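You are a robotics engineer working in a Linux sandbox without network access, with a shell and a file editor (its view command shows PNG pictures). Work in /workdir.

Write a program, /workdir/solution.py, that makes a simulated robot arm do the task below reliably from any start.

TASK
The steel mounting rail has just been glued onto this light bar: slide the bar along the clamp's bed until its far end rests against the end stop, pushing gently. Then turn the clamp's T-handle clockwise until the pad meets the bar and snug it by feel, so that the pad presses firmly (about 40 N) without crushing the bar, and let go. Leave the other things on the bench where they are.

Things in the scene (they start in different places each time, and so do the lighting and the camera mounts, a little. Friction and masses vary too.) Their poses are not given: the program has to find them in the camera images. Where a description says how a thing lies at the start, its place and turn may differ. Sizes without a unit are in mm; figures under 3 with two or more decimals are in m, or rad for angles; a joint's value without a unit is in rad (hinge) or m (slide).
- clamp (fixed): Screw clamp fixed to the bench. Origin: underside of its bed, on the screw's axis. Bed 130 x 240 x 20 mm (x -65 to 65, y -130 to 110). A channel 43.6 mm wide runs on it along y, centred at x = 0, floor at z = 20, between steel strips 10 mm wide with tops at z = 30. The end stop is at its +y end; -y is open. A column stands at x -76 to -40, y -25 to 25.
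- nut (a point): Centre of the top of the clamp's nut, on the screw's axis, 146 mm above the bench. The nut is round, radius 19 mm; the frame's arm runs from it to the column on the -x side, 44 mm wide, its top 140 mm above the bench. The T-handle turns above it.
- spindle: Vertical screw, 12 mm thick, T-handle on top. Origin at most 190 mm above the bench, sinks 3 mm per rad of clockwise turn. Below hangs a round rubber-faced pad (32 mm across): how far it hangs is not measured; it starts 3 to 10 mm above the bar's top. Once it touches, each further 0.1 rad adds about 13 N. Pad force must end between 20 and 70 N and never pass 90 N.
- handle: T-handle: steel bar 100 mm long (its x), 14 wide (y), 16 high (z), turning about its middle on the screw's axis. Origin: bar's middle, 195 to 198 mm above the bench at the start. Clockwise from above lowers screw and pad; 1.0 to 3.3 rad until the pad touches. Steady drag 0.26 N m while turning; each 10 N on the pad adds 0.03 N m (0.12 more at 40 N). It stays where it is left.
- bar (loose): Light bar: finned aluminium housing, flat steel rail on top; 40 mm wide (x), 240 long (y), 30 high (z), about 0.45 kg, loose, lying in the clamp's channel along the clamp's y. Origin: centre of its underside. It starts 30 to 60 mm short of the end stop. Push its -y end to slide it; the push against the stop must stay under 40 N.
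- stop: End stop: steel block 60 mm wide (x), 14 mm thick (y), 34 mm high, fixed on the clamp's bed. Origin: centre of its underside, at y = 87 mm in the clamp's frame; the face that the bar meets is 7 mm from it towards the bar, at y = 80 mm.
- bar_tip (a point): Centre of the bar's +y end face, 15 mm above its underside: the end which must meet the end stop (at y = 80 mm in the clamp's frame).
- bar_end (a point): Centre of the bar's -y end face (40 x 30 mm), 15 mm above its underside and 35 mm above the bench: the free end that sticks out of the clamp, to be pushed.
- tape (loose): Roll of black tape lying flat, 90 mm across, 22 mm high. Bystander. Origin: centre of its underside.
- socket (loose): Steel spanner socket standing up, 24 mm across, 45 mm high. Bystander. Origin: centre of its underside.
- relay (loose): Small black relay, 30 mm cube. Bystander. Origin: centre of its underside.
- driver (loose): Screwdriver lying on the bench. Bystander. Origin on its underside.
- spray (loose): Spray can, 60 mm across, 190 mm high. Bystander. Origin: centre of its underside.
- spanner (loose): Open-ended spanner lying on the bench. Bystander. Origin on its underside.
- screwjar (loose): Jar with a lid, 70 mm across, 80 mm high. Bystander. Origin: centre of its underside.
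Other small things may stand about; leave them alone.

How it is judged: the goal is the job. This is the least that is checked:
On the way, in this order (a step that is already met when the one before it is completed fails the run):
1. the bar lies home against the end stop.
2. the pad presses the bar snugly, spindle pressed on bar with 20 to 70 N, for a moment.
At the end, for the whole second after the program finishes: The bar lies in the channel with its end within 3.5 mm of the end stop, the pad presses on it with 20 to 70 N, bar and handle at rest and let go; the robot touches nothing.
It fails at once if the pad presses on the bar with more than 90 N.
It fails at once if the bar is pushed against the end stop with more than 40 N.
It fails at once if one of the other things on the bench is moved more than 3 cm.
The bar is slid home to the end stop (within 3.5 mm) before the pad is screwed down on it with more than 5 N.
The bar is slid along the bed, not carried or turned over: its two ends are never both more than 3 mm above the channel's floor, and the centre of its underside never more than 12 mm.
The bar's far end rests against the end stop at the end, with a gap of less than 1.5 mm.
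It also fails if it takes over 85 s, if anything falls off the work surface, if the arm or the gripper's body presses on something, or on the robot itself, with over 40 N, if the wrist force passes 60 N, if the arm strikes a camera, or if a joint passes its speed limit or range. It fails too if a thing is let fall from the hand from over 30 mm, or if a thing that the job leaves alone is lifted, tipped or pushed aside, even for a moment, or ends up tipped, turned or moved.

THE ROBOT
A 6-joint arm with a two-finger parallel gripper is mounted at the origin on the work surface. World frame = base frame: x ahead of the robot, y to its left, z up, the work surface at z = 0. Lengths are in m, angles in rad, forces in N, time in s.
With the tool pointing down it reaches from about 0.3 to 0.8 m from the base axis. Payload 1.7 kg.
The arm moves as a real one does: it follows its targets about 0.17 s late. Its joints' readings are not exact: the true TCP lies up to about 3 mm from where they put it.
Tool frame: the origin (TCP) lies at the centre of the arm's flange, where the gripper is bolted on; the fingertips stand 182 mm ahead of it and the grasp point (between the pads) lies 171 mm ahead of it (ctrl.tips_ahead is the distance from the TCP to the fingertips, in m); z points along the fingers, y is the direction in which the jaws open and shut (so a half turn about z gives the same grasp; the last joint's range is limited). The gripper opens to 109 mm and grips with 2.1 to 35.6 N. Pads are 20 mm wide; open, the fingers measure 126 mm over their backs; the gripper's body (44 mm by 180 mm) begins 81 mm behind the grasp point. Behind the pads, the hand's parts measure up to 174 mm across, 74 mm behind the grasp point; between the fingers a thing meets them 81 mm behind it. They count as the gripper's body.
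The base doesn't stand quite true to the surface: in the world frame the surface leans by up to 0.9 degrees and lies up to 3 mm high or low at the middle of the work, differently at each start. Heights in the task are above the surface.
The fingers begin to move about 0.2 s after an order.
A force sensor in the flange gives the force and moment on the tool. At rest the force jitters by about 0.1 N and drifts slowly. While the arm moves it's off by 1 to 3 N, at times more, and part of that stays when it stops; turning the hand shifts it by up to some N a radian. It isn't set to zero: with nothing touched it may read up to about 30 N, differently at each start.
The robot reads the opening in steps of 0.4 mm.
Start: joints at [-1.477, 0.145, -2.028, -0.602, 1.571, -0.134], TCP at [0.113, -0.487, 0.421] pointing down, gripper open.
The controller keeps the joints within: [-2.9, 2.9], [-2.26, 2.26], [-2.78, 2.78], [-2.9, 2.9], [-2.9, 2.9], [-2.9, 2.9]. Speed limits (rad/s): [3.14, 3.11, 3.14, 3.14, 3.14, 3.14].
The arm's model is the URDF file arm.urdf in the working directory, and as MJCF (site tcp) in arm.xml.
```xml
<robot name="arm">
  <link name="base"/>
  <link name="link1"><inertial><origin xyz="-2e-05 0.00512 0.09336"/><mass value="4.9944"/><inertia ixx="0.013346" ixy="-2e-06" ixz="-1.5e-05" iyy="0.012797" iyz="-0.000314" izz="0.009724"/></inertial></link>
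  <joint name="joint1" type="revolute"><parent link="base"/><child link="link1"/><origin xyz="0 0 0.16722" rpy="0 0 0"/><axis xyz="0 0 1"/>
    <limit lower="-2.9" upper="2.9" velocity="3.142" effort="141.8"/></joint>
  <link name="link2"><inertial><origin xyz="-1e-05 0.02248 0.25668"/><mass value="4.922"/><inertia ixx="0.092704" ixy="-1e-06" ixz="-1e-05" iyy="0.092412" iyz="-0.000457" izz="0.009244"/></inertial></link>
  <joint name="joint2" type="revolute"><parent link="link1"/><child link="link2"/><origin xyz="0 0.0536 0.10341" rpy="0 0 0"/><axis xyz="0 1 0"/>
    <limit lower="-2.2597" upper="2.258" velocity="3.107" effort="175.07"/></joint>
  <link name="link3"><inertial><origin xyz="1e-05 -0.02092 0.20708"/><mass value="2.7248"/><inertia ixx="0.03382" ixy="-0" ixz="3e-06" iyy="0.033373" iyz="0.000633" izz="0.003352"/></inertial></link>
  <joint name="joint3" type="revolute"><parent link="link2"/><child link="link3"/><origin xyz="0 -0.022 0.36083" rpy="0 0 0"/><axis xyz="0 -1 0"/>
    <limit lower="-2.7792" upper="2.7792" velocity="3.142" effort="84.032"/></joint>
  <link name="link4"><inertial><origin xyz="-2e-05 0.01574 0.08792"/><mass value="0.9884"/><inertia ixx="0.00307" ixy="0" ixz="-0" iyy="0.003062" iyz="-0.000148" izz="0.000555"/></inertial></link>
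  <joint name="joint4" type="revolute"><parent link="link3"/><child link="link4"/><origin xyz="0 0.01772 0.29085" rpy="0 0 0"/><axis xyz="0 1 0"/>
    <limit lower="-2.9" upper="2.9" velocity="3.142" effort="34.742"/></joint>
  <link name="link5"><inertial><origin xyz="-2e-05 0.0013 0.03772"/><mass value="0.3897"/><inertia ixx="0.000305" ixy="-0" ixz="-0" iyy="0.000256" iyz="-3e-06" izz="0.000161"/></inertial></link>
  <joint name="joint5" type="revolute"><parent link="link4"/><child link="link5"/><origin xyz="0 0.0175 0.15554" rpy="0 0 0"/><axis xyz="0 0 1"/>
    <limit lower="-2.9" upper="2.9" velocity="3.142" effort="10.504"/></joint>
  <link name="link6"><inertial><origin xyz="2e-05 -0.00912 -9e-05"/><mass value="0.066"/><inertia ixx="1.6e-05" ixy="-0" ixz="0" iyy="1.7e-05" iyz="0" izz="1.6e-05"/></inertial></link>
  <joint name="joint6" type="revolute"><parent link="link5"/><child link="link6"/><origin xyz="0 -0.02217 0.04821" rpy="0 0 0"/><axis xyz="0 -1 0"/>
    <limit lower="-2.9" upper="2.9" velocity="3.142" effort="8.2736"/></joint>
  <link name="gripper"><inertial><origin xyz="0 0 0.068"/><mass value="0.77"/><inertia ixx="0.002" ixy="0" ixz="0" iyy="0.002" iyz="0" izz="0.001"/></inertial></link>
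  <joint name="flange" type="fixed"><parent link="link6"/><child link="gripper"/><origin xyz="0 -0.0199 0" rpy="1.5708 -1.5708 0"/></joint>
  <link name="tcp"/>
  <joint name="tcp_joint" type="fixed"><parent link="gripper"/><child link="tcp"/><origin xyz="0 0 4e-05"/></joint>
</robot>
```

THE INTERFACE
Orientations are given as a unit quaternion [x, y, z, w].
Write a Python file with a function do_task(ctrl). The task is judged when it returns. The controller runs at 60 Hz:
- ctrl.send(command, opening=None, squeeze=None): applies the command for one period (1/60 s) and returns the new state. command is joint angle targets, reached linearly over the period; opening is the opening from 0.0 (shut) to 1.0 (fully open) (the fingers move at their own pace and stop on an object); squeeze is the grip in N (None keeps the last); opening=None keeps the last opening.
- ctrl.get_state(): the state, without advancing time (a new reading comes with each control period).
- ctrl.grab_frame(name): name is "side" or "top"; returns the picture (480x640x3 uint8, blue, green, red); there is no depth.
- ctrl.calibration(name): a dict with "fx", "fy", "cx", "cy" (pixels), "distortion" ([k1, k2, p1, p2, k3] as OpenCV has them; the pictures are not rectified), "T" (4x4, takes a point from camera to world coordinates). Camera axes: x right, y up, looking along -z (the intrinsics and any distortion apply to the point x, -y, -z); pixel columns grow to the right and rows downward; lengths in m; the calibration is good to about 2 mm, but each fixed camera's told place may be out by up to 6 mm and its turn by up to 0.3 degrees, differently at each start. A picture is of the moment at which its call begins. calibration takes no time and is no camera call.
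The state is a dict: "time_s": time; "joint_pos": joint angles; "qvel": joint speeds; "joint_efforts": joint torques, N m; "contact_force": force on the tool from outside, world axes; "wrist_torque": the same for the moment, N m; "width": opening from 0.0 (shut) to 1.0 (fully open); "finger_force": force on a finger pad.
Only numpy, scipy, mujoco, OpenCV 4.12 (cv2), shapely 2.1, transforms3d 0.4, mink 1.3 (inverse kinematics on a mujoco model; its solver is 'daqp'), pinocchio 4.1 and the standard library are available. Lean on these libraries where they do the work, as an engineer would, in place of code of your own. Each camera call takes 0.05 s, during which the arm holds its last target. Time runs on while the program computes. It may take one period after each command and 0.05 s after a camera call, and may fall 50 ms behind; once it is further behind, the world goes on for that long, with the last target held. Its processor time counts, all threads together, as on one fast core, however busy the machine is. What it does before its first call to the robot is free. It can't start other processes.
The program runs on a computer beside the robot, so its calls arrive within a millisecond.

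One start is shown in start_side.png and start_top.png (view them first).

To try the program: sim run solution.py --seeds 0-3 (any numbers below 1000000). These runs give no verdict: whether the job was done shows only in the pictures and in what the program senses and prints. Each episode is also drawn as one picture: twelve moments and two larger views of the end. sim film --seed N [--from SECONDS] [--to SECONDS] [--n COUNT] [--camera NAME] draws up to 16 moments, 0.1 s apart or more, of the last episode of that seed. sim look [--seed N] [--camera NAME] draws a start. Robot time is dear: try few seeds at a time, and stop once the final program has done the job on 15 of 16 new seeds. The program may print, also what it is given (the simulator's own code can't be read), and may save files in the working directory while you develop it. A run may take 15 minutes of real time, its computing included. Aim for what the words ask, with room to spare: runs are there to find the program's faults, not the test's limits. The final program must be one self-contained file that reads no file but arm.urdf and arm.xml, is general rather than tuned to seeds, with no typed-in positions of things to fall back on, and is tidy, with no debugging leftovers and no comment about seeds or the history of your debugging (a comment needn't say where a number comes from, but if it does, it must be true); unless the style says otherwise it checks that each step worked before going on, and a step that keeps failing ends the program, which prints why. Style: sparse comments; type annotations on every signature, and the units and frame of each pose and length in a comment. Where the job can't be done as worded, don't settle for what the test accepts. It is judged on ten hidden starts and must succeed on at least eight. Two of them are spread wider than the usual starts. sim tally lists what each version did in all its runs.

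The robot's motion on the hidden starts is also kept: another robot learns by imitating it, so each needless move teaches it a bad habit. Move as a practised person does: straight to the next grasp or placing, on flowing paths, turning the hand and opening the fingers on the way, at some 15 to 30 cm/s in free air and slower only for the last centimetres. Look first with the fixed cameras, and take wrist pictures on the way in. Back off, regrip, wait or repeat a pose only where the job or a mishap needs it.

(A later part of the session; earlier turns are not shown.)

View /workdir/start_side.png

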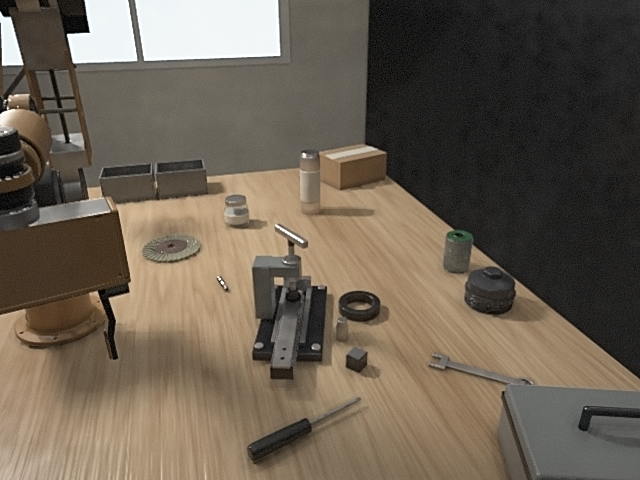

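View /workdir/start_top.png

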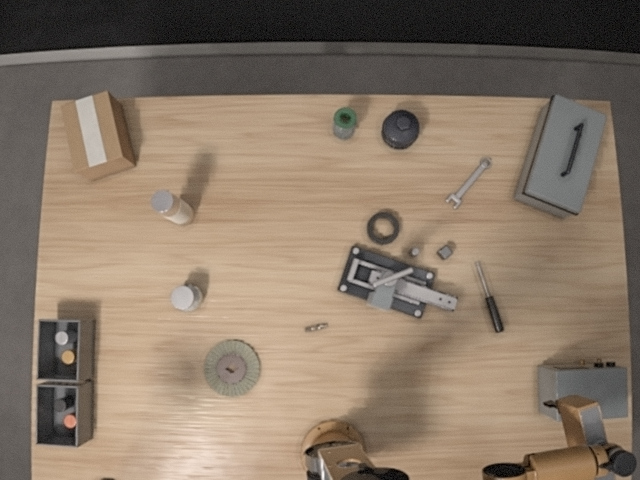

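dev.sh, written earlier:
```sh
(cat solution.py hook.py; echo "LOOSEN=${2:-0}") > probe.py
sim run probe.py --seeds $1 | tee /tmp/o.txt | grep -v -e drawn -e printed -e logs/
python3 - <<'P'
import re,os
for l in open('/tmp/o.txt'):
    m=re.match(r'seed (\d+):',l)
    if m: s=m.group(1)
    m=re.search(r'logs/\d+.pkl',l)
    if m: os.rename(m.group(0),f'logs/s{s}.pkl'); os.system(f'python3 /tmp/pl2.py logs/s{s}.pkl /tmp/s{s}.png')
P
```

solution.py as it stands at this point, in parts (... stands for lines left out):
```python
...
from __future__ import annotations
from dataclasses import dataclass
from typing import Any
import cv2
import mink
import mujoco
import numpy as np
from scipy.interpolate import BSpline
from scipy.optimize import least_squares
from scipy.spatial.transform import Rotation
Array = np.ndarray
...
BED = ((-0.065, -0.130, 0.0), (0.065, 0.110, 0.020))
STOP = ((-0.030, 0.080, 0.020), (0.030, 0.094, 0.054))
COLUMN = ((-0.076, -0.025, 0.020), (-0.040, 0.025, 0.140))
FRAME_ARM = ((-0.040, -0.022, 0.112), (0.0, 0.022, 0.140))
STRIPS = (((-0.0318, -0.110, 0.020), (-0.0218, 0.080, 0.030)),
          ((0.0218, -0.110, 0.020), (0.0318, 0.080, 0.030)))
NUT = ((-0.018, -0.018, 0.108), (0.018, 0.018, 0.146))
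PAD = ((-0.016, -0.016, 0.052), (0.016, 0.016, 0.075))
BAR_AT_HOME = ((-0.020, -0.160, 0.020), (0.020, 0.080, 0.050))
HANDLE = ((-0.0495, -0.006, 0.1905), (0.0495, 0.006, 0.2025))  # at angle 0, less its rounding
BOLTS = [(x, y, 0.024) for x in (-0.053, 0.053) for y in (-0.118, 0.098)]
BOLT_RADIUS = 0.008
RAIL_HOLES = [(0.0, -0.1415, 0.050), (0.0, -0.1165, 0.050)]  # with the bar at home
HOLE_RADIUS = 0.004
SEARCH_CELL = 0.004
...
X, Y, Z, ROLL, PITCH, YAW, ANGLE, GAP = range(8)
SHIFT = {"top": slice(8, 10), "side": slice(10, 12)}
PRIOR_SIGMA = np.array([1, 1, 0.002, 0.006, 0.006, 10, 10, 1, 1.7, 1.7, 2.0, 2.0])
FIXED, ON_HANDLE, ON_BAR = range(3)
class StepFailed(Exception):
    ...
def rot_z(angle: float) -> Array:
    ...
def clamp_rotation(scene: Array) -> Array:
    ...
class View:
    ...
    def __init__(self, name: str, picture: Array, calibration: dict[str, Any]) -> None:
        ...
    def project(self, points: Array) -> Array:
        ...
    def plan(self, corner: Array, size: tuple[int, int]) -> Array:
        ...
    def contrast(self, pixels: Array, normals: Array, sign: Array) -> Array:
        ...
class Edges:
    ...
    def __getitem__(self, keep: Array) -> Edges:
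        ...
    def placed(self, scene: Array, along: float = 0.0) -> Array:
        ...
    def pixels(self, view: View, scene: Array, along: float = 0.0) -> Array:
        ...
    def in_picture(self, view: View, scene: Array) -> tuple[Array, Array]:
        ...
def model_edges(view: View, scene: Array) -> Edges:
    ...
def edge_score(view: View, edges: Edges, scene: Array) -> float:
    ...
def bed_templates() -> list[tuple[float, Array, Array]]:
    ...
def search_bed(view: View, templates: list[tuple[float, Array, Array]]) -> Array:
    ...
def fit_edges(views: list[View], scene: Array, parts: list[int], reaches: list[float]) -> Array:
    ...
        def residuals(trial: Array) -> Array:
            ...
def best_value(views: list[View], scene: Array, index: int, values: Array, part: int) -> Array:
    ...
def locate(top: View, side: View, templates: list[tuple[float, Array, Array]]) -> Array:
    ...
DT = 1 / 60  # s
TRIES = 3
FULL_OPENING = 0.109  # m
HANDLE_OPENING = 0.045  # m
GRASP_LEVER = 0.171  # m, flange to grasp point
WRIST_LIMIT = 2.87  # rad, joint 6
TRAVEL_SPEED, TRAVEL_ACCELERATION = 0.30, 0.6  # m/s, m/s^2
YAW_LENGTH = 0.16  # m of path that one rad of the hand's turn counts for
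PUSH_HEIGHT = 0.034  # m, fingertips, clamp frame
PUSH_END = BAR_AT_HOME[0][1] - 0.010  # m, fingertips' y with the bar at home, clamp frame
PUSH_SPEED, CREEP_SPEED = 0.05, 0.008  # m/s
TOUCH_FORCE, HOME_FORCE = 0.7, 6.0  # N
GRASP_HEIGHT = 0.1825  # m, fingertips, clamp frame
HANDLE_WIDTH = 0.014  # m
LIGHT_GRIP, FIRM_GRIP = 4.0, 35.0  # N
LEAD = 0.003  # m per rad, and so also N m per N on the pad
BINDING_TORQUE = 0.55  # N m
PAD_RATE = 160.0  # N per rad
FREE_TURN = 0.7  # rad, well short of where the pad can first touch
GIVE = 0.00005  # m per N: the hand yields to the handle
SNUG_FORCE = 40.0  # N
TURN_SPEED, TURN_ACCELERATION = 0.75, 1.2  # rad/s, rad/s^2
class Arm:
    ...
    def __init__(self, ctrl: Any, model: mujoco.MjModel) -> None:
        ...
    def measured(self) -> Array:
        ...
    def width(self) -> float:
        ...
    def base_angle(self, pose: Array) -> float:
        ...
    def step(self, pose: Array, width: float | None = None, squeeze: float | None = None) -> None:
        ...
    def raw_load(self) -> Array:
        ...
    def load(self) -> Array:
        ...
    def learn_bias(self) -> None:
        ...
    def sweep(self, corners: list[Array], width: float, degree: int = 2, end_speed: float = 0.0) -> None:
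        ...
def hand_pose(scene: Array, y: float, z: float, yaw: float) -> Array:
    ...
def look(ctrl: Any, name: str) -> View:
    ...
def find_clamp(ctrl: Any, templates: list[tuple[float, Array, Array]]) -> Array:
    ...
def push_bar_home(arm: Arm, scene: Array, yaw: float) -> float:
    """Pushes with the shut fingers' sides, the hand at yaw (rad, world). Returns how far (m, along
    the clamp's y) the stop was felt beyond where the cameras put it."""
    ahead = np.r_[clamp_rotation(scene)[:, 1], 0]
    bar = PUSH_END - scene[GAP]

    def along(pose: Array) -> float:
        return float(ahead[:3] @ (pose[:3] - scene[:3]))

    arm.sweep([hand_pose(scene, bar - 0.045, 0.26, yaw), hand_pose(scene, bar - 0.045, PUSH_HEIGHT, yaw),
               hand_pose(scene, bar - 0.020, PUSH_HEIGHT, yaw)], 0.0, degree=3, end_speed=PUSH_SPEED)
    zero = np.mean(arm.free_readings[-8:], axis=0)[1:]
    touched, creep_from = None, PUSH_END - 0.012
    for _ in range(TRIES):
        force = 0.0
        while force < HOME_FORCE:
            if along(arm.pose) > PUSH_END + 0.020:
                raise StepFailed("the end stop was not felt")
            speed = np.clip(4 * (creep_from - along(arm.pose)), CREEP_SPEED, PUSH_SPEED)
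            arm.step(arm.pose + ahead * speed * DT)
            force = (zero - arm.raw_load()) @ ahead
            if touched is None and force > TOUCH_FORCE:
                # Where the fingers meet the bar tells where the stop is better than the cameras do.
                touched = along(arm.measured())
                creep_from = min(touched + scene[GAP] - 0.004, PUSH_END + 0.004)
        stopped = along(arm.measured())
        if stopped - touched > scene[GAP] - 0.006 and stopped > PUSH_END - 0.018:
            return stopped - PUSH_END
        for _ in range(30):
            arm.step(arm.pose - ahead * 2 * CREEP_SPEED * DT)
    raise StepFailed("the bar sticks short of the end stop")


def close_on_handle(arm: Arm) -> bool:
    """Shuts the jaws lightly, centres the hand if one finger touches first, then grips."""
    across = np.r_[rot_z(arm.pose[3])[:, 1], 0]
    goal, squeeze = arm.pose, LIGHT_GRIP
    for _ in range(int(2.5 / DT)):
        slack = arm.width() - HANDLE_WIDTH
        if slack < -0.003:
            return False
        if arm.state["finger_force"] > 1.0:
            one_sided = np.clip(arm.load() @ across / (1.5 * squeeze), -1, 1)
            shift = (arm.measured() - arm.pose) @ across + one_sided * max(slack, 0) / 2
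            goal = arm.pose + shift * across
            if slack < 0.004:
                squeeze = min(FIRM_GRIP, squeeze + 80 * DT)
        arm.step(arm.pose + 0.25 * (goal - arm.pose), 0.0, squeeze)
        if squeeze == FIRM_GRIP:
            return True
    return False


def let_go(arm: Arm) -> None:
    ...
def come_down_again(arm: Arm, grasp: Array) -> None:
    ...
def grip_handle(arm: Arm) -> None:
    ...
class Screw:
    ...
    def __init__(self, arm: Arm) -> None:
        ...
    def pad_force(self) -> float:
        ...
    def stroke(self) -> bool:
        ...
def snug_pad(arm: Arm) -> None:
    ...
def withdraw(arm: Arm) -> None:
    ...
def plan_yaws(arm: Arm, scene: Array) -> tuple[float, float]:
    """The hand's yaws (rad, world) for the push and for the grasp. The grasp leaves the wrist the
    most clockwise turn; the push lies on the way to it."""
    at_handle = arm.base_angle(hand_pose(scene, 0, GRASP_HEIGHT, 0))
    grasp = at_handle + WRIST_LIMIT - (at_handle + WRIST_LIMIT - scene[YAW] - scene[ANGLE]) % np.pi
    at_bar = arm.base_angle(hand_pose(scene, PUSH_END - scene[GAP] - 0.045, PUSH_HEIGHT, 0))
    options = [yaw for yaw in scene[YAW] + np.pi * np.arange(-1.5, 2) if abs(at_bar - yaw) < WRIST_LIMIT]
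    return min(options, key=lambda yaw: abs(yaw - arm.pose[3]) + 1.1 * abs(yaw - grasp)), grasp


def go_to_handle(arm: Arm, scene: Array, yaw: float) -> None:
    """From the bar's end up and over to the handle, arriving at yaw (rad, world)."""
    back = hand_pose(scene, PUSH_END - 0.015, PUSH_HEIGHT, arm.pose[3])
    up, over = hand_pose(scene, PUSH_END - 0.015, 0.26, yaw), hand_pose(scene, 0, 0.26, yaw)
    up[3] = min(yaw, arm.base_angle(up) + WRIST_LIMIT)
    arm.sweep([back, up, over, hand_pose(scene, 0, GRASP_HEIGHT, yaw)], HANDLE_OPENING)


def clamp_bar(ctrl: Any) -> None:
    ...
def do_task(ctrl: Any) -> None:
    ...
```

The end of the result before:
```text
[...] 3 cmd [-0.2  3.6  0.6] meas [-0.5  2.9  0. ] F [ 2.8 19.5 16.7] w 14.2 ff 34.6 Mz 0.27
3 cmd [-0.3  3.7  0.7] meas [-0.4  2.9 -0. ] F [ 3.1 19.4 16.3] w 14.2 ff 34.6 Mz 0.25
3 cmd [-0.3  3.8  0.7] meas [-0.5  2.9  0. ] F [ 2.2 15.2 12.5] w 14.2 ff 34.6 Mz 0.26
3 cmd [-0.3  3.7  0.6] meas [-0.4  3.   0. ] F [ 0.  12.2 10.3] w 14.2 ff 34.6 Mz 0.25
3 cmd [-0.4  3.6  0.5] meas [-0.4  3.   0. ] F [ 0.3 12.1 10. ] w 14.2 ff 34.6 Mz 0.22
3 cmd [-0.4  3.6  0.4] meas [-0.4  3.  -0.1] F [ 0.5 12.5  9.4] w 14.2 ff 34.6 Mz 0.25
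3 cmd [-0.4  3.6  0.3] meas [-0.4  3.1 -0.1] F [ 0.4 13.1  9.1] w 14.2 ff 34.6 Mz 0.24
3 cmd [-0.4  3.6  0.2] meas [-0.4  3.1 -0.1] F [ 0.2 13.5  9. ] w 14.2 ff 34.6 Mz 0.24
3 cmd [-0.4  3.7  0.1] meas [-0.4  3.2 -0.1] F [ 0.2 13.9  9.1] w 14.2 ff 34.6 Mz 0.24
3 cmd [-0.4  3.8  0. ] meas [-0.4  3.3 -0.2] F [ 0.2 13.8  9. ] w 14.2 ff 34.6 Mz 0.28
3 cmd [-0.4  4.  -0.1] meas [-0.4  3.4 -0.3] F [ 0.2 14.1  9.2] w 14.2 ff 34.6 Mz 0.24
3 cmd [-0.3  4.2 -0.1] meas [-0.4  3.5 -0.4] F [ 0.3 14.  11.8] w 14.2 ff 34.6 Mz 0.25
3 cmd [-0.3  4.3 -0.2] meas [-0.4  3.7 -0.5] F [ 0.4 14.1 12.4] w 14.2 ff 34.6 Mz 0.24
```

```bash
cd /workdir; python3 - <<'E'
s=open('solution.py').read()
def rep(a,b):
    global s
    assert s.count(a)==1,a
    s=s.replace(a,b)
def between(a,b,new):
    global s
    i=s.index(a);j=s.index(b,i);s=s[:i]+new+s[j:]
between("    goal, squeeze = arm.pose, LIGHT_GRIP","        arm.step(arm.pose + 0.25",'''    start = goal = arm.pose
    squeeze = LIGHT_GRIP
    for _ in range(int(4 / DT)):
        slack = arm.width() - HANDLE_WIDTH
        if slack < -0.003:
            return False
        if arm.state["finger_force"] > 1.0:
            force = arm.load() * [1, 1, 1, 0]
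            one_sided = np.clip(force @ across / (1.5 * squeeze), -1, 1)
            shift = (arm.measured() - start) @ across + one_sided * max(slack, 0) / 2
            goal = start + shift * across + GIVE * force
            if slack < 0.004:
                squeeze = min(FIRM_GRIP, squeeze + (110 - 100 * abs(one_sided)) * DT)
''')
rep("""    arm.sweep([hand_pose(scene, bar - 0.045, 0.26, yaw), hand_pose(scene, bar - 0.045, PUSH_HEIGHT, yaw),
               hand_pose(scene, bar - 0.020, PUSH_HEIGHT, yaw)], 0.0, degree=3, end_speed=PUSH_SPEED)""",
"""    corners = [(bar - RUN_UP, OVERHEAD), (bar - RUN_UP, PUSH_HEIGHT), (bar - RUN_UP / 2, PUSH_HEIGHT)]
    arm.sweep([hand_pose(scene, y, z, yaw) for y, z in corners], 0.0, degree=3, end_speed=PUSH_SPEED)""")
rep("PUSH_END - scene[GAP] - 0.045","PUSH_END - scene[GAP] - RUN_UP")
rep("PUSH_HEIGHT = 0.034  # m, fingertips, clamp frame\n","OVERHEAD = 0.26  # m, fingertips, clamp frame: well above the handle\nRUN_UP = 0.050  # m behind the bar's end\nPUSH_HEIGHT = 0.034  # m, fingertips, clamp frame\n")
rep("0.015, 0.26, yaw), hand_pose(scene, 0, 0.26, yaw)","0.015, OVERHEAD, yaw), hand_pose(scene, 0, OVERHEAD, yaw)")
rep("None, PUSH_END - 0.012","None, PUSH_END - CAMERA_ERROR")
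rep("> PUSH_END + 0.020","> PUSH_END + CAMERA_ERROR")
rep("stopped > PUSH_END - 0.018","stopped > PUSH_END - CAMERA_ERROR")
rep("TRIES = 3\n","TRIES = 3\nCAMERA_ERROR = 0.025  # m, a generous bound on where the cameras put the clamp\n")
open('solution.py','w').write(s)
E
bash dev.sh 101-101; bash dev.sh 105-105; bash dev.sh 0-0
```

View /tmp/s105.png

```bash
cd /workdir; cat solution.py
```

```text
seed 101: ran (14.89 s, 0.34 s of it while the program computed)
  peaks (forces smoothed over 0.04 s; joint_speed as a share of its limit): {'wrist_N': 20.5, 'joint_speed': 0.26}
    stop offset -2.2  slide-gap 1.2 gap 30.7
    q6 at grasp -2.35
    Pad snug at about 38 N after 1.59 rad.
    turn maxF 22.2 offset -1.7,-0.1 drag 0.260 strokes 1 | close maxF 21.4 | push maxF 7.3
1 run
seed 105: ran (15.55 s, 0.33 s of it while the program computed)
  peaks (forces smoothed over 0.04 s; joint_speed as a share of its limit): {'wrist_N': 19.91, 'joint_speed': 0.32}
    stop offset -8.8  slide-gap -1.1 gap 54.4
    q6 at grasp -2.35
    Pad snug at about 38 N after 2.25 rad.
    turn maxF 21.5 offset -3.5,-0.3 drag 0.257 strokes 1 | close maxF 17.9 | push maxF 7.9
1 run
seed 0: ran (15.29 s, 0.34 s of it while the program computed)
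  peaks (forces smoothed over 0.04 s; joint_speed as a share of its limit): {'wrist_N': 19.6, 'joint_speed': 0.38}
    stop offset -7.7  slide-gap -1.4 gap 33.9
    q6 at grasp -2.71
    Pad snug at about 37 N after 2.49 rad.
    turn maxF 20.6 offset -3.4,-0.1 drag 0.263 strokes 1 | close maxF 21.0 | push maxF 8.4
1 run
```

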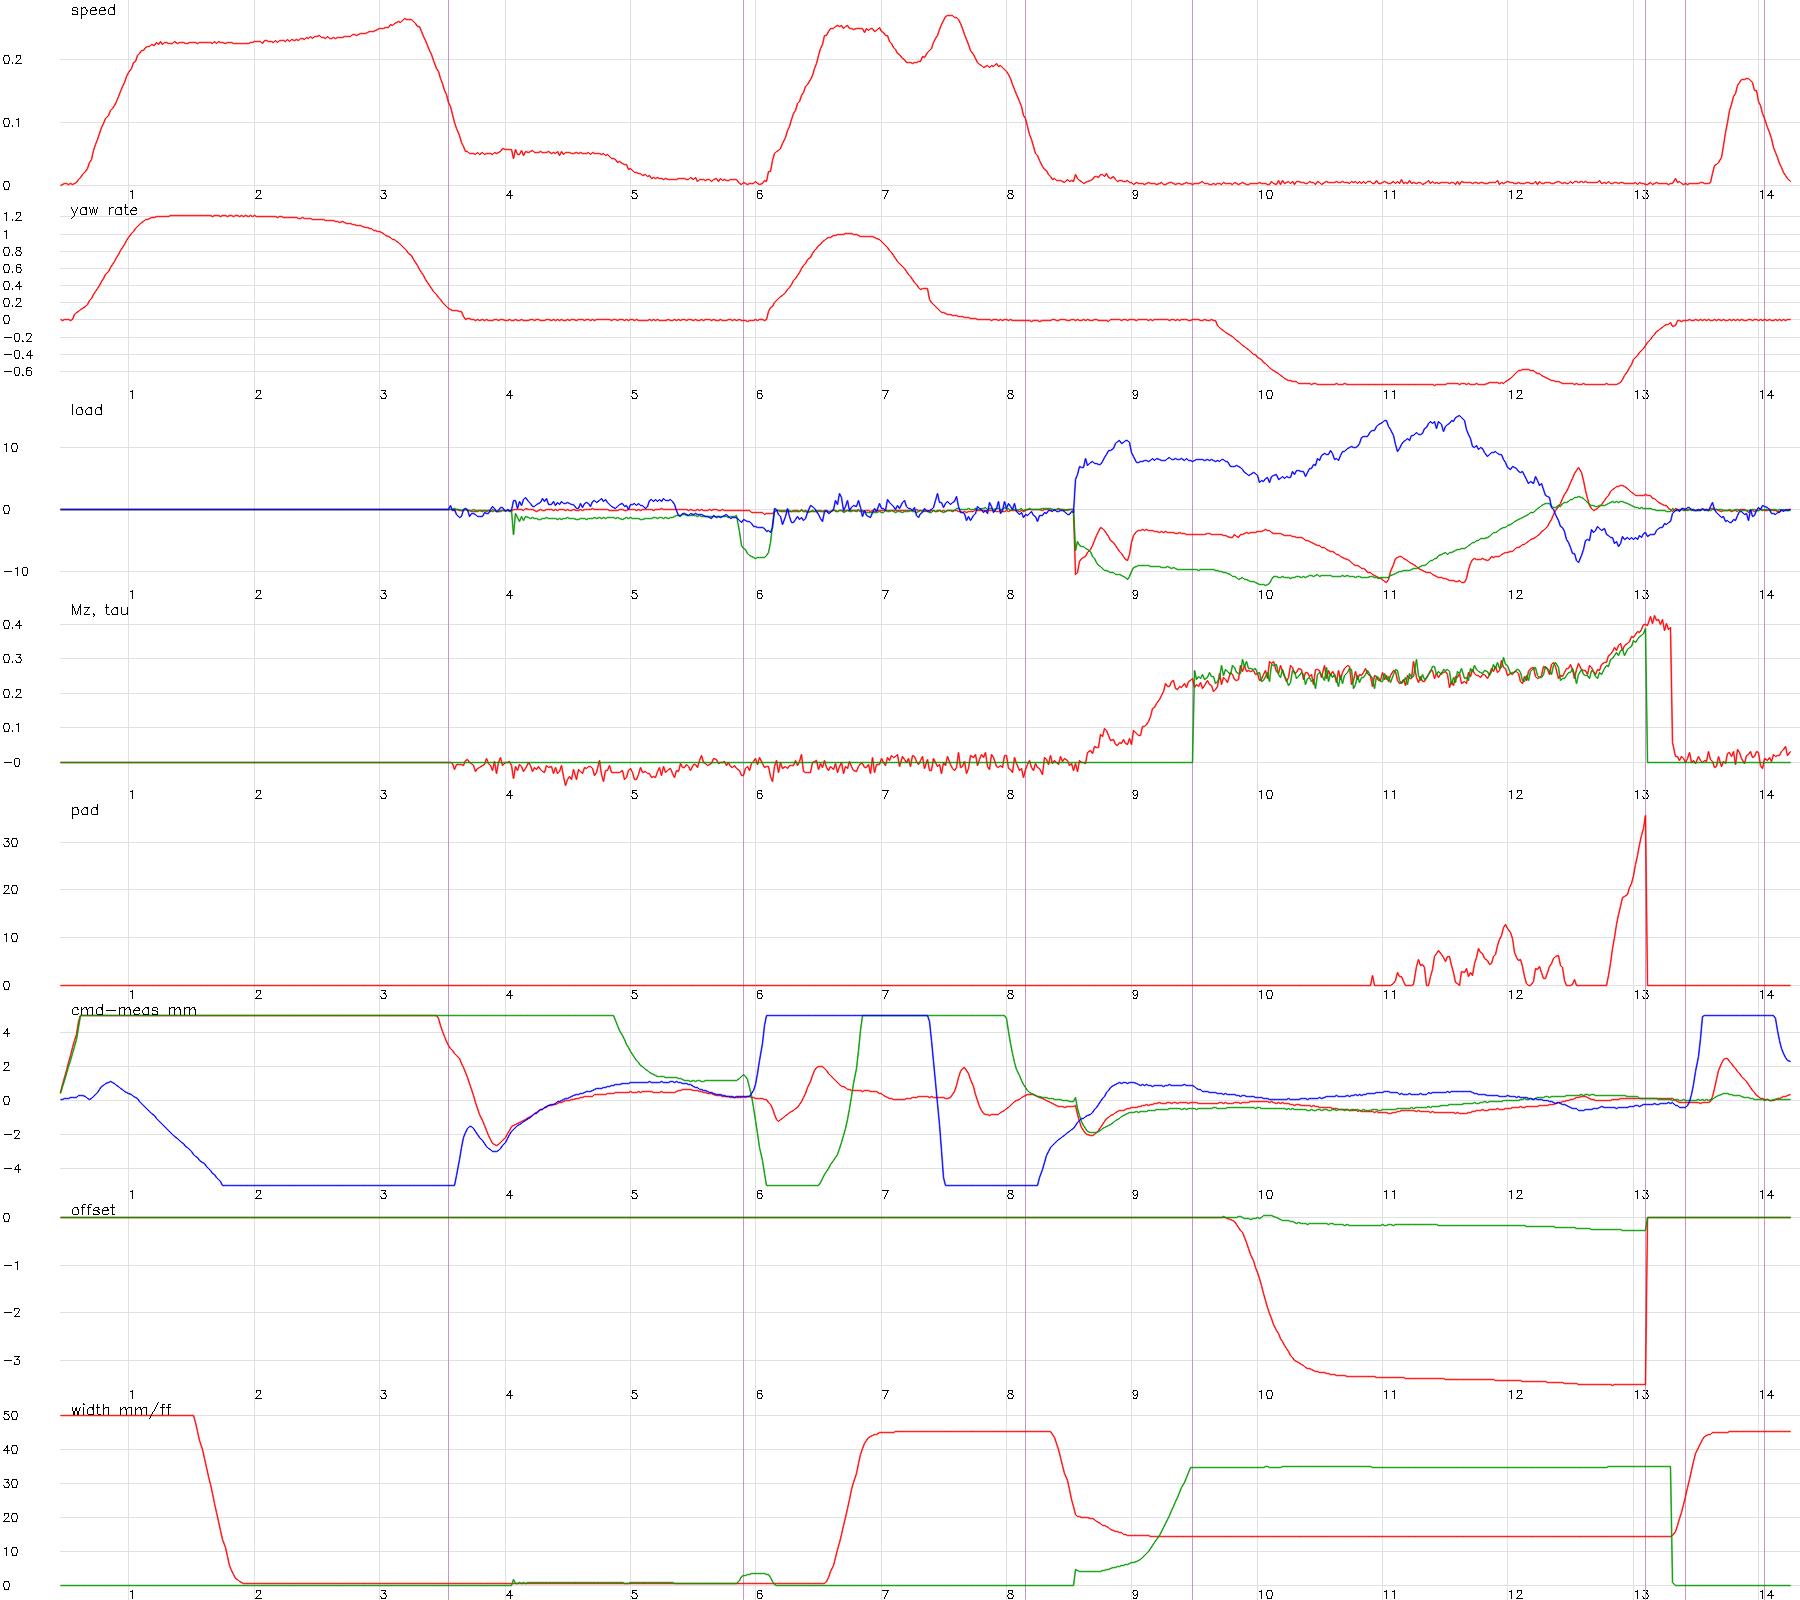

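```text
"""Slides the light bar home in the screw clamp, then snugs the clamp's pad on it by feel.

A hand pose is [x, y, z, yaw]: the fingertips' centre (m, world) and the heading of the tool's
x axis (rad, world), with the fingers pointing down.
"""
from __future__ import annotations

from dataclasses import dataclass
from typing import Any

import cv2
import mink
import mujoco
import numpy as np
from scipy.interpolate import BSpline
from scipy.optimize import least_squares
from scipy.spatial.transform import Rotation

Array = np.ndarray

# Lengths in m, in the clamp's frame. Boxes are (low corner, high corner).
BED = ((-0.065, -0.130, 0.0), (0.065, 0.110, 0.020))
STOP = ((-0.030, 0.080, 0.020), (0.030, 0.094, 0.054))
COLUMN = ((-0.076, -0.025, 0.020), (-0.040, 0.025, 0.140))
FRAME_ARM = ((-0.040, -0.022, 0.112), (0.0, 0.022, 0.140))
STRIPS = (((-0.0318, -0.110, 0.020), (-0.0218, 0.080, 0.030)),
          ((0.0218, -0.110, 0.020), (0.0318, 0.080, 0.030)))
NUT = ((-0.018, -0.018, 0.108), (0.018, 0.018, 0.146))
PAD = ((-0.016, -0.016, 0.052), (0.016, 0.016, 0.075))
BAR_AT_HOME = ((-0.020, -0.160, 0.020), (0.020, 0.080, 0.050))
HANDLE = ((-0.0495, -0.006, 0.1905), (0.0495, 0.006, 0.2025))  # at angle 0, less its rounding
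BOLTS = [(x, y, 0.024) for x in (-0.053, 0.053) for y in (-0.118, 0.098)]
BOLT_RADIUS = 0.008
RAIL_HOLES = [(0.0, -0.1415, 0.050), (0.0, -0.1165, 0.050)]  # with the bar at home
HOLE_RADIUS = 0.004
SEARCH_CELL = 0.004

# Scene vector: the clamp's origin (m, world) and its roll, pitch, yaw (rad, world); the handle's
# angle (rad, clamp frame); the bar's gap to the stop (m); each camera's error as a shift (px).
X, Y, Z, ROLL, PITCH, YAW, ANGLE, GAP = range(8)
SHIFT = {"top": slice(8, 10), "side": slice(10, 12)}
PRIOR_SIGMA = np.array([1, 1, 0.002, 0.006, 0.006, 10, 10, 1, 1.7, 1.7, 2.0, 2.0])
FIXED, ON_HANDLE, ON_BAR = range(3)


class StepFailed(Exception):
    pass


def rot_z(angle: float) -> Array:
    c, s = np.cos(angle), np.sin(angle)
    return np.array([[c, -s, 0.0], [s, c, 0.0], [0.0, 0.0, 1.0]])


def clamp_rotation(scene: Array) -> Array:
    return Rotation.from_rotvec([scene[ROLL], scene[PITCH], 0.0]).as_matrix() @ rot_z(scene[YAW])


class View:
    """One undistorted picture and its pinhole camera."""

    def __init__(self, name: str, picture: Array, calibration: dict[str, Any]) -> None:
        c = calibration
        self.name = name
        self.K = np.array([[c["fx"], 0, c["cx"]], [0, c["fy"], c["cy"]], [0, 0, 1.0]])
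        pose = np.asarray(c["T"])
        self.eye = pose[:3, 3]  # m, world
        self.P = self.K @ (pose[:3, :3] * [1, -1, -1]).T
        self.picture = cv2.undistort(picture, self.K, np.asarray(c["distortion"])).astype(np.float32)
        local_light = cv2.blur(self.picture.mean(axis=2), (61, 61))[..., None] + 10
        self.tone = cv2.GaussianBlur(self.picture, (0, 0), 0.6) * 6 / local_light

    def project(self, points: Array) -> Array:
        """Points (m, world) to pixels."""
        h = (points - self.eye) @ self.P.T
        return h[:, :2] / h[:, 2:]

    def plan(self, corner: Array, size: tuple[int, int]) -> Array:
        """The level plane through corner (m, world), with world x along the rows."""
        warp = self.P @ np.c_[[SEARCH_CELL, 0, 0], [0, SEARCH_CELL, 0], corner - self.eye]
        return cv2.warpPerspective(self.picture, warp, size, borderMode=cv2.BORDER_REPLICATE,
                                   flags=cv2.INTER_LINEAR | cv2.WARP_INVERSE_MAP)

    def contrast(self, pixels: Array, normals: Array, sign: Array) -> Array:
        """Step in tone across edges at pixels (..., n, 2); sign is +1 where the normal must lead
        into the light, -1 into the dark, 0 either way."""
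        ahead, behind = (cv2.remap(self.tone, (pixels + side * normals).astype(np.float32), None,
                                   cv2.INTER_CUBIC) for side in (0.6, -0.6))
        step = ahead - behind
        return np.where(sign == 0, np.sqrt(np.mean(step ** 2, axis=-1)),
                        np.maximum(sign * step.mean(axis=-1), 0))


@dataclass
class Edges:
    """Samples along the model's edges (m, clamp frame, handle at angle 0, bar at home)."""
    point: Array
    tangent: Array
    part: Array
    sign: Array

    def __getitem__(self, keep: Array) -> Edges:
        return Edges(self.point[keep], self.tangent[keep], self.part[keep], self.sign[keep])

    def placed(self, scene: Array, along: float = 0.0) -> Array:
        """The samples (m, clamp frame) with the handle turned and the bar drawn back."""
        points = self.point + along * self.tangent
        turning = self.part == ON_HANDLE
        points[turning] = points[turning] @ rot_z(scene[ANGLE]).T
        points[self.part == ON_BAR, 1] -= scene[GAP]
        return points

    def pixels(self, view: View, scene: Array, along: float = 0.0) -> Array:
        world = self.placed(scene, along) @ clamp_rotation(scene).T + scene[:3]
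        return view.project(world) + scene[SHIFT[view.name]]

    def in_picture(self, view: View, scene: Array) -> tuple[Array, Array]:
        """Pixels and unit normals."""
        pixels = self.pixels(view, scene)
        run = self.pixels(view, scene, 0.001) - pixels
        return pixels, run[:, ::-1] * [1, -1] / (np.linalg.norm(run, axis=1, keepdims=True) + 1e-9)


def model_edges(view: View, scene: Array) -> Edges:
    """The edges that this camera can see."""
    eye = clamp_rotation(scene).T @ (view.eye - scene[:3])
    eyes = {FIXED: eye, ON_HANDLE: rot_z(-scene[ANGLE]) @ eye, ON_BAR: eye + [0, scene[GAP], 0]}
    drawn = [(box, FIXED) for box in (BED, STOP, COLUMN, FRAME_ARM, *STRIPS)]
    drawn += [(HANDLE, ON_HANDLE), (BAR_AT_HOME, ON_BAR)]
    rows = []
    for box, part in drawn:
        box = np.array(box)
        facing = np.array([box[0] - eyes[part], eyes[part] - box[1]]) / np.linalg.norm(eye)
        for axis in range(3):
            u, v = (axis + 1) % 3, (axis + 2) % 3
            count = max(2, int((box[1, axis] - box[0, axis]) / (0.003 if part == ON_HANDLE else 0.006)))
            for i, j in np.ndindex(2, 2):
                lesser, greater = sorted((facing[i, u], facing[j, v]))
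                crease = lesser > 0
                # A crease blurs into the outline when the face between them is thin.
                if greater < 0.05 or (crease and (lesser < 0.3 or part == ON_HANDLE)):
                    continue
                row = np.zeros((count, 8))
                row[:, axis] = np.linspace(*box[:, axis], count + 2)[1:-1]
                row[:, [u, v, 3 + axis, 6]] = box[i, u], box[j, v], 1, part
                rows.append(row)
    a = np.linspace(0, 2 * np.pi, 16, endpoint=False)
    outward, onward = np.c_[np.cos(a), np.sin(a), 0 * a], np.c_[-np.sin(a), np.cos(a), 0 * a]
    discs = [(c, BOLT_RADIUS, FIXED, 1) for c in BOLTS] + [(c, HOLE_RADIUS, ON_BAR, -1) for c in RAIL_HOLES]
    for centre, radius, part, sign in discs:
        rows.append(np.c_[centre + radius * outward, onward, np.tile([part, sign], (len(a), 1))])
    table = np.vstack(rows)
    edges = Edges(table[:, :3], table[:, 3:6], table[:, 6], table[:, 7])

    points = edges.placed(scene)
    seen = points[:, 2] > 0.001
    for box, part in drawn + [(NUT, FIXED), (PAD, FIXED)]:
        start = {FIXED: points, ON_HANDLE: points @ rot_z(scene[ANGLE]),
                 ON_BAR: points + [0, scene[GAP], 0]}[part]
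        hits = (np.array(box)[:, None] - start) / (eyes[part] - start + 1e-12)
        seen &= hits.max(axis=0).min(axis=1) < np.maximum(hits.min(axis=0).max(axis=1), 0) + 0.0005
    return edges[seen]


def edge_score(view: View, edges: Edges, scene: Array) -> float:
    pixels, normals = edges.in_picture(view, scene)
    across = view.contrast(pixels[None], normals, edges.sign)
    along = view.contrast(pixels[None], normals[:, ::-1] * [1, -1], 0 * edges.sign)
    return float(np.mean((across - along) / (across + along + 0.3)))


def bed_templates() -> list[tuple[float, Array, Array]]:
    """For each yaw (rad, world), weights on the plan's brightness and on its colourfulness."""
    gx, gy = np.meshgrid(*2 * [np.arange(-50, 51) * SEARCH_CELL])
    templates = []
    for yaw in np.radians(np.arange(-180, 180, 4)):
        x, y = np.cos(yaw) * gx + np.sin(yaw) * gy, np.cos(yaw) * gy - np.sin(yaw) * gx
        outside = np.maximum(abs(x) - 0.065, abs(y + 0.010) - 0.120)
        from_bolt = np.min([np.hypot(x - bx, y - by) for bx, by, _ in BOLTS], axis=0)
        clear = abs(y) > 0.045
        bolts = from_bolt < BOLT_RADIUS
        dark = (outside < -0.002) & (abs(x) > 0.036) & (from_bolt > 0.011) & clear
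        bar = (abs(x) < 0.015) & (y < -0.130) & (y > -0.185)
        bench = (outside > 0.004) & (outside < 0.020) & clear & ((abs(x) > 0.03) | (y > 0))
        bolts, dark, bar, bench = ((m / m.sum()).astype(np.float32) for m in (bolts, dark, bar, bench))
        templates.append((yaw, 0.6 * bolts + 0.4 * bench - dark, bench - 0.35 * (bolts + bar) - 0.3 * dark))
    return templates


def search_bed(view: View, templates: list[tuple[float, Array, Array]]) -> Array:
    """A first scene vector, from the top picture."""
    corner = np.array([0.08, -0.62, 0.020])  # m, world: the plan covers the arm's reach
    plan = view.plan(corner, (225, 310)) + 10
    bright = np.log(plan.mean(axis=2))
    colour = np.clip(np.log(plan[..., 2] / plan[..., 0]), 0, 0.35)
    best = []
    for yaw, on_bright, on_colour in templates:
        score = (cv2.matchTemplate(bright, on_bright, cv2.TM_CCORR).clip(0)
                 * cv2.matchTemplate(colour, on_colour, cv2.TM_CCORR).clip(0))
        _, peak, _, cell = cv2.minMaxLoc(score)
        best.append((peak, yaw, cell))
    _, yaw, cell = max(best)
    scene = np.zeros(len(PRIOR_SIGMA))
    scene[[X, Y]] = corner[:2] + (np.array(cell) + 50) * SEARCH_CELL
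    scene[[YAW, GAP]] = yaw, 0.045
    return scene


def fit_edges(views: list[View], scene: Array, parts: list[int], reaches: list[float]) -> Array:
    """Draws the model's edges onto the pictures' edges, looking each reach (px) far in turn."""
    for reach in reaches:
        offsets = np.arange(-reach, reach + 0.01, 0.125)
        matches = []
        for view in views:
            edges = model_edges(view, scene)
            edges = edges[np.isin(edges.part, parts)]
            pixels, normals = edges.in_picture(view, scene)
            strength = view.contrast(pixels + offsets[:, None, None] * normals, normals, edges.sign)
            pick = strength.argmax(axis=0)
            weight = np.tanh(strength.max(axis=0)) * (pick > 0) * (pick < len(offsets) - 1)
            weight *= np.where(edges.sign == 0, 0.5, 1.0) / np.hypot(1, 2.5 * offsets[pick] / reach)
            matches.append((view, edges, pixels + offsets[pick, None] * normals, normals * weight[:, None]))
        centre = np.where(PRIOR_SIGMA * [1, 1, 1, 1, 1, 1, 1, 1, 0, 0, 0, 0] >= 1, scene, 0)

        def residuals(trial: Array) -> Array:
            misses = [np.sum((e.pixels(v, trial) - found) * n, axis=1) for v, e, found, n in matches]
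            return np.concatenate([*misses, (trial - centre) / PRIOR_SIGMA])

        scene = least_squares(residuals, scene, method="lm", max_nfev=28).x
    return scene


def best_value(views: list[View], scene: Array, index: int, values: Array, part: int) -> Array:
    """The scene with one entry set to the value that puts the part's edges on the strongest contrast."""
    scores = np.zeros(len(values))
    trial = scene.copy()
    for view in views:
        for k, trial[index] in enumerate(values):
            if k % 6 == 0:
                edges = model_edges(view, trial)
                edges = edges[edges.part == part]
                if part == ON_BAR:
                    edges = edges[abs(edges.tangent[:, 1]) < 0.9]
            scores[k] += edge_score(view, edges, trial)
    trial[index] = values[scores.argmax()]
    return trial


def locate(top: View, side: View, templates: list[tuple[float, Array, Array]]) -> Array:
    scene = fit_edges([top], search_bed(top, templates), [FIXED], [3, 2])
    edges = model_edges(side, scene)
    edges = edges[edges.part == FIXED]
    pixels, normals = edges.in_picture(side, scene)
    shifts = np.mgrid[-12:13, -12:13].reshape(2, -1).T
    scores = np.tanh(side.contrast(pixels + shifts[:, None], normals, edges.sign)).mean(axis=1)
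    scene[SHIFT["side"]] = shifts[scores.argmax()]
    views = [top, side]
    scene = fit_edges(views, scene, [FIXED], [2, 1.5])
    scene = best_value(views, scene, ANGLE, np.radians(np.arange(-90, 90, 2.5)), ON_HANDLE)
    scene = best_value(views, scene, GAP, np.arange(0.0, 0.090, 0.0015), ON_BAR)
    return fit_edges(views, scene, [FIXED, ON_HANDLE, ON_BAR], [1.5, 1.5])


DT = 1 / 60  # s
TRIES = 3
CAMERA_ERROR = 0.025  # m, a generous bound on where the cameras put the clamp
FULL_OPENING = 0.109  # m
HANDLE_OPENING = 0.045  # m
GRASP_LEVER = 0.171  # m, flange to grasp point
WRIST_LIMIT = 2.87  # rad, joint 6
TRAVEL_SPEED, TRAVEL_ACCELERATION = 0.30, 0.6  # m/s, m/s^2
YAW_LENGTH = 0.16  # m of path that one rad of the hand's turn counts for
OVERHEAD = 0.26  # m, fingertips, clamp frame: well above the handle
RUN_UP = 0.050  # m behind the bar's end
PUSH_HEIGHT = 0.034  # m, fingertips, clamp frame
PUSH_END = BAR_AT_HOME[0][1] - 0.010  # m, fingertips' y with the bar at home, clamp frame
PUSH_SPEED, CREEP_SPEED = 0.05, 0.008  # m/s
TOUCH_FORCE, HOME_FORCE = 0.7, 6.0  # N
GRASP_HEIGHT = 0.1825  # m, fingertips, clamp frame
HANDLE_WIDTH = 0.014  # m
LIGHT_GRIP, FIRM_GRIP = 4.0, 35.0  # N
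LEAD = 0.003  # m per rad, and so also N m per N on the pad
BINDING_TORQUE = 0.55  # N m
PAD_RATE = 160.0  # N per rad
FREE_TURN = 0.7  # rad, well short of where the pad can first touch
GIVE = 0.00005  # m per N: the hand yields to the handle
SNUG_FORCE = 40.0  # N
TURN_SPEED, TURN_ACCELERATION = 0.75, 1.2  # rad/s, rad/s^2


class Arm:
    """The arm with its fingers pointing down, and its force sensor."""

    def __init__(self, ctrl: Any, model: mujoco.MjModel) -> None:
        self.ctrl = ctrl
        self.state = ctrl.get_state()
        self.target = mink.Configuration(model, np.array(self.state["joint_pos"]))
        self.reading = mink.Configuration(model)
        self.task = mink.FrameTask("tcp", "site", position_cost=1.0, orientation_cost=1.0)
        self.pose = self.measured()  # the commanded hand pose
        self.side_offset = (rot_z(-self.target.q[0]) @ self.pose[:3])[1]  # m, hand from the arm's plane
        self.free_readings: list[Array] = []
        self.bias = np.zeros((3, 4))

    def measured(self) -> Array:
        """The hand pose that the joints report."""
        q = np.array(self.state["joint_pos"])
        self.reading.update(q)
        tcp = self.reading.get_transform_frame_to_world("tcp", "site").as_matrix()
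        return np.r_[tcp[:3, 3] + self.ctrl.tips_ahead * tcp[:3, 2], q[0] - q[5]]

    def width(self) -> float:
        """The jaws' opening (m)."""
        return self.state["width"] * FULL_OPENING

    def base_angle(self, pose: Array) -> float:
        """Joint 1 (rad) at a hand pose; joint 6 is this less the pose's yaw."""
        return np.arctan2(pose[1], pose[0]) - np.arcsin(self.side_offset / np.hypot(pose[0], pose[1]))

    def step(self, pose: Array, width: float | None = None, squeeze: float | None = None) -> None:
        """One period towards a hand pose; width in m, squeeze in N."""
        self.pose = pose
        rotation = mink.SO3.from_matrix(rot_z(pose[3]) * [1, -1, -1])
        flange = pose[:3] + [0, 0, self.ctrl.tips_ahead]
        self.task.set_target(mink.SE3.from_rotation_and_translation(rotation, flange))
        for _ in range(2):
            change = mink.solve_ik(self.target, [self.task], 1.0, "daqp", damping=1e-6)
            self.target.integrate_inplace(change, 1.0)
        self.state = self.ctrl.send(self.target.q, None if width is None else width / FULL_OPENING, squeeze)

    def raw_load(self) -> Array:
        # The moments tell a sideways force on the pads with far less noise than the force channels.
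        mx, my, mz = self.state["wrist_torque"]
        return np.array([-my / GRASP_LEVER, mx / GRASP_LEVER, self.state["contact_force"][2], mz])

    def load(self) -> Array:
        """Force on the pads (N, world) and moment about the vertical (N m), less the sensor's bias."""
        yaw = self.measured()[3]
        return self.raw_load() - np.array([1, np.cos(yaw), np.sin(yaw)]) @ self.bias

    def learn_bias(self) -> None:
        """The bias is a sinusoid in the hand's yaw, except for the vertical force's."""
        table = np.array(self.free_readings)
        yaw, loads = table[:, 0], table[:, 1:]
        basis = np.c_[np.ones(len(yaw)), np.cos(yaw), np.sin(yaw)]
        self.bias = np.linalg.solve(basis.T @ basis + np.diag([0, 0.02, 0.02]), basis.T @ loads)
        self.bias[:, 2] = loads[-40:, 2].mean(), 0, 0

    def sweep(self, corners: list[Array], width: float, degree: int = 2, end_speed: float = 0.0) -> None:
        """Moves through free air, rounding the corners (hand poses) on the way to the last one.
        The jaws go to width (m) once the hand is clear of where it began."""
        controls = np.array([self.pose, *corners])
        knots = np.r_[[0] * degree, np.linspace(0, 1, len(controls) - degree + 1), [1] * degree]
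        path = BSpline(knots, controls, degree)(np.linspace(0, 1, 300))
        strides = np.diff(path, axis=0) * [1, 1, 1, YAW_LENGTH]
        lengths = np.linalg.norm(strides, axis=1) + 1e-9
        arc = np.r_[0, np.cumsum(lengths)]
        bend = np.linalg.norm(np.diff(strides / lengths[:, None], axis=0), axis=1) / lengths[1:]
        caps = np.r_[0, np.minimum(TRAVEL_SPEED ** 2, TRAVEL_ACCELERATION / (bend + 1e-9)), end_speed ** 2]
        speed = np.sqrt(np.min(caps + 2 * TRAVEL_ACCELERATION * abs(arc[:, None] - arc), axis=1))
        times = np.r_[0, np.cumsum(2 * lengths / (speed[1:] + speed[:-1]))]
        ticks = np.linspace(0, times[-1], int(times[-1] / DT) + 2)[1:]

        start, recent = self.measured(), [np.array(self.state["contact_force"])]
        for pose in np.column_stack([np.interp(ticks, times, column) for column in path.T]):
            clear = np.linalg.norm(self.measured()[:3] - start[:3]) > 0.02
            self.step(pose, width if clear else None)
            if clear:
                self.free_readings.append(np.r_[self.measured()[3], self.raw_load()])
            recent.append(np.array(self.state["contact_force"]))
            if clear and np.linalg.norm(recent[-1] - np.median(recent[-20:], axis=0)) > 25:
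                self.step(self.measured())
                raise StepFailed("the hand ran into something")
        self.learn_bias()


def hand_pose(scene: Array, y: float, z: float, yaw: float) -> Array:
    """The hand pose at y, z (m, clamp frame) over the channel's middle; yaw in rad, world."""
    return np.r_[scene[:3] + clamp_rotation(scene) @ [0, y, z], yaw]


def look(ctrl: Any, name: str) -> View:
    return View(name, ctrl.grab_frame(name), ctrl.calibration(name))


def find_clamp(ctrl: Any, templates: list[tuple[float, Array, Array]]) -> Array:
    for _ in range(TRIES):
        top, side = look(ctrl, "top"), look(ctrl, "side")
        scene = locate(top, side, templates)
        if edge_score(top, model_edges(top, scene), scene) > 0.25:
            return scene
    raise StepFailed("the clamp was not found in the pictures")


def push_bar_home(arm: Arm, scene: Array, yaw: float) -> float:
    """Pushes with the shut fingers' sides, the hand at yaw (rad, world). Returns how far (m, along
    the clamp's y) the stop was felt beyond where the cameras put it."""
    ahead = np.r_[clamp_rotation(scene)[:, 1], 0]
    bar = PUSH_END - scene[GAP]

    def along(pose: Array) -> float:
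        return float(ahead[:3] @ (pose[:3] - scene[:3]))

    corners = [(bar - RUN_UP, OVERHEAD), (bar - RUN_UP, PUSH_HEIGHT), (bar - RUN_UP / 2, PUSH_HEIGHT)]
    arm.sweep([hand_pose(scene, y, z, yaw) for y, z in corners], 0.0, degree=3, end_speed=PUSH_SPEED)
    zero = np.mean(arm.free_readings[-8:], axis=0)[1:]
    touched, creep_from = None, PUSH_END - CAMERA_ERROR
    for _ in range(TRIES):
        force = 0.0
        while force < HOME_FORCE:
            if along(arm.pose) > PUSH_END + CAMERA_ERROR:
                raise StepFailed("the end stop was not felt")
            speed = np.clip(4 * (creep_from - along(arm.pose)), CREEP_SPEED, PUSH_SPEED)
            arm.step(arm.pose + ahead * speed * DT)
            force = (zero - arm.raw_load()) @ ahead
            if touched is None and force > TOUCH_FORCE:
                # Where the fingers meet the bar tells where the stop is better than the cameras do.
                touched = along(arm.measured())
                creep_from = min(touched + scene[GAP] - 0.004, PUSH_END + 0.004)
        stopped = along(arm.measured())
        if stopped - touched > scene[GAP] - 0.006 and stopped > PUSH_END - CAMERA_ERROR:
            return stopped - PUSH_END
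        for _ in range(30):
            arm.step(arm.pose - ahead * 2 * CREEP_SPEED * DT)
    raise StepFailed("the bar sticks short of the end stop")


def close_on_handle(arm: Arm) -> bool:
    """Shuts the jaws lightly, centres the hand if one finger touches first, then grips."""
    across = np.r_[rot_z(arm.pose[3])[:, 1], 0]
    start = goal = arm.pose
    squeeze = LIGHT_GRIP
    for _ in range(int(4 / DT)):
        slack = arm.width() - HANDLE_WIDTH
        if slack < -0.003:
            return False
        if arm.state["finger_force"] > 1.0:
            force = arm.load() * [1, 1, 1, 0]
            one_sided = np.clip(force @ across / (1.5 * squeeze), -1, 1)
            shift = (arm.measured() - start) @ across + one_sided * max(slack, 0) / 2
            goal = start + shift * across + GIVE * force
            if slack < 0.004:
                squeeze = min(FIRM_GRIP, squeeze + (110 - 100 * abs(one_sided)) * DT)
        arm.step(arm.pose + 0.25 * (goal - arm.pose), 0.0, squeeze)
        if squeeze == FIRM_GRIP:
            return True
    return False


def let_go(arm: Arm) -> None:
    for _ in range(int(1.5 / DT)):
        arm.step(arm.pose, HANDLE_OPENING)
        if arm.width() > HANDLE_WIDTH + 0.012 and arm.state["finger_force"] < 0.5:
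            return
    raise StepFailed("the jaws did not let go of the handle")


def come_down_again(arm: Arm, grasp: Array) -> None:
    """Lets go, lifts over the handle and comes down at the hand pose grasp."""
    let_go(arm)
    lift = np.array([0, 0, 0.045, 0])
    arm.sweep([arm.pose + lift, grasp + lift, grasp], HANDLE_OPENING)


def grip_handle(arm: Arm) -> None:
    for attempt in range(TRIES):
        if attempt:
            come_down_again(arm, arm.pose - [0, 0, 0.004, 0])
        if close_on_handle(arm):
            return
    raise StepFailed("the handle could not be gripped")


class Screw:
    """Turns the handle, reading the pad's force from the torque on top of the steady drag."""

    def __init__(self, arm: Arm) -> None:
        self.arm = arm
        self.turns: list[float] = []  # rad, clockwise since the start
        self.torques: list[float] = []  # N m
        self.axis = np.zeros(2)  # m, world

    def pad_force(self) -> float:
        turns, torques = np.array(self.turns), np.array(self.torques)
        if turns[-1] < FREE_TURN:
            return 0.0
        early = torques[(turns > 0.3) & (turns < 0.9)]
        drag = np.median(early)
        lately = torques[(turns > max(0.3, turns[-1] - 1.0)) & (turns < turns[-1] - 0.45)]
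        if len(lately) > 15:
            drag = np.clip(np.median(lately), drag - 0.05, drag + 0.05)
        return max(0.0, (torques[-5:].mean() - drag) / LEAD)

    def stroke(self) -> bool:
        """Turns until the pad is snug (True) or the wrist is at the end of its range (False)."""
        arm = self.arm
        before = self.turns[-1] if self.turns else 0.0
        first_yaw, speed = arm.measured()[3], 0.0
        track = []
        for _ in range(int(15 / DT)):
            # The gripped handle carries the hand on a small helix, which the hand learns and follows.
            x, y, z, yaw = arm.measured()
            track.append((x + 1j * y, np.exp(1j * yaw), z - LEAD * yaw))
            places, headings, heights = np.array(track[-120:]).T
            spread = headings - headings.mean()
            offset = np.mean(places * spread.conj()) / (np.mean(abs(spread) ** 2) + 0.001)
            axis = places.mean() - offset * headings.mean()
            self.axis = np.array([axis.real, axis.imag])

            fx, fy, fz, mz = arm.load()
            lever = offset * headings[-1]
            self.torques.append(mz + lever.real * fy - lever.imag * fx + LEAD * fz)
            self.turns.append(before + first_yaw - yaw)
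            if np.linalg.norm([fx, fy, fz]) > 50 or self.torques[-1] > BINDING_TORQUE:
                raise StepFailed("the handle binds")
            if self.turns[-1] > 4.1:
                raise StepFailed("the pad never met the bar")

            # The target never leads by more than the turn that would make the pad snug.
            force = self.pad_force()
            lead = before + first_yaw - arm.pose[3] - np.mean(self.turns[-5:])
            to_snug = (SNUG_FORCE - force) / PAD_RATE - lead
            to_limit = WRIST_LIMIT - arm.target.q[5]
            if force > SNUG_FORCE - 3:
                return True
            if to_limit < 0.01 and lead < 0.015:
                return force > SNUG_FORCE - 8
            wanted = np.clip(min(12 * to_snug, 5 * to_limit), 0, TURN_SPEED)
            speed = min(wanted, speed + TURN_ACCELERATION * DT)
            yaw = arm.pose[3] - speed * DT
            place = axis + offset * np.exp(1j * yaw)
            goal = np.array([place.real, place.imag, heights[-30:].real.mean() + LEAD * yaw])
            goal += GIVE * np.array([fx, fy, fz])
            arm.step(np.r_[arm.pose[:3] + 0.2 * (goal - arm.pose[:3]), yaw])
        raise StepFailed("the handle does not turn")


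def snug_pad(arm: Arm) -> None:
    screw = Screw(arm)
    grip_handle(arm)
    while not screw.stroke():
        z, yaw = arm.measured()[2:]
        come_down_again(arm, np.r_[screw.axis, z, yaw + np.pi])
        grip_handle(arm)
    print(f"Pad snug at about {screw.pad_force():.0f} N after {screw.turns[-1]:.2f} rad.")


def withdraw(arm: Arm) -> None:
    let_go(arm)
    arm.sweep([arm.pose + [0, 0, 0.06, 0]], HANDLE_OPENING, degree=1)
    for _ in range(12):
        arm.step(arm.pose)


def plan_yaws(arm: Arm, scene: Array) -> tuple[float, float]:
    """The hand's yaws (rad, world) for the push and for the grasp. The grasp leaves the wrist the
    most clockwise turn; the push lies on the way to it."""
    at_handle = arm.base_angle(hand_pose(scene, 0, GRASP_HEIGHT, 0))
    grasp = at_handle + WRIST_LIMIT - (at_handle + WRIST_LIMIT - scene[YAW] - scene[ANGLE]) % np.pi
    at_bar = arm.base_angle(hand_pose(scene, PUSH_END - scene[GAP] - RUN_UP, PUSH_HEIGHT, 0))
    options = [yaw for yaw in scene[YAW] + np.pi * np.arange(-1.5, 2) if abs(at_bar - yaw) < WRIST_LIMIT]
    return min(options, key=lambda yaw: abs(yaw - arm.pose[3]) + 1.1 * abs(yaw - grasp)), grasp


def go_to_handle(arm: Arm, scene: Array, yaw: float) -> None:
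    """From the bar's end up and over to the handle, arriving at yaw (rad, world)."""
    back = hand_pose(scene, PUSH_END - 0.015, PUSH_HEIGHT, arm.pose[3])
    up, over = hand_pose(scene, PUSH_END - 0.015, OVERHEAD, yaw), hand_pose(scene, 0, OVERHEAD, yaw)
    up[3] = min(yaw, arm.base_angle(up) + WRIST_LIMIT)
    arm.sweep([back, up, over, hand_pose(scene, 0, GRASP_HEIGHT, yaw)], HANDLE_OPENING)


def clamp_bar(ctrl: Any) -> None:
    model, templates = mujoco.MjModel.from_xml_path("arm.xml"), bed_templates()
    scene = find_clamp(ctrl, templates)
    arm = Arm(ctrl, model)
    push_yaw, grasp_yaw = plan_yaws(arm, scene)
    scene[:3] += push_bar_home(arm, scene, push_yaw) * clamp_rotation(scene)[:, 1]
    go_to_handle(arm, scene, grasp_yaw)
    try:
        snug_pad(arm)
    finally:
        withdraw(arm)


def do_task(ctrl: Any) -> None:
    try:
        clamp_bar(ctrl)
    except StepFailed as reason:
        print(f"Stopped: {reason}.")
```

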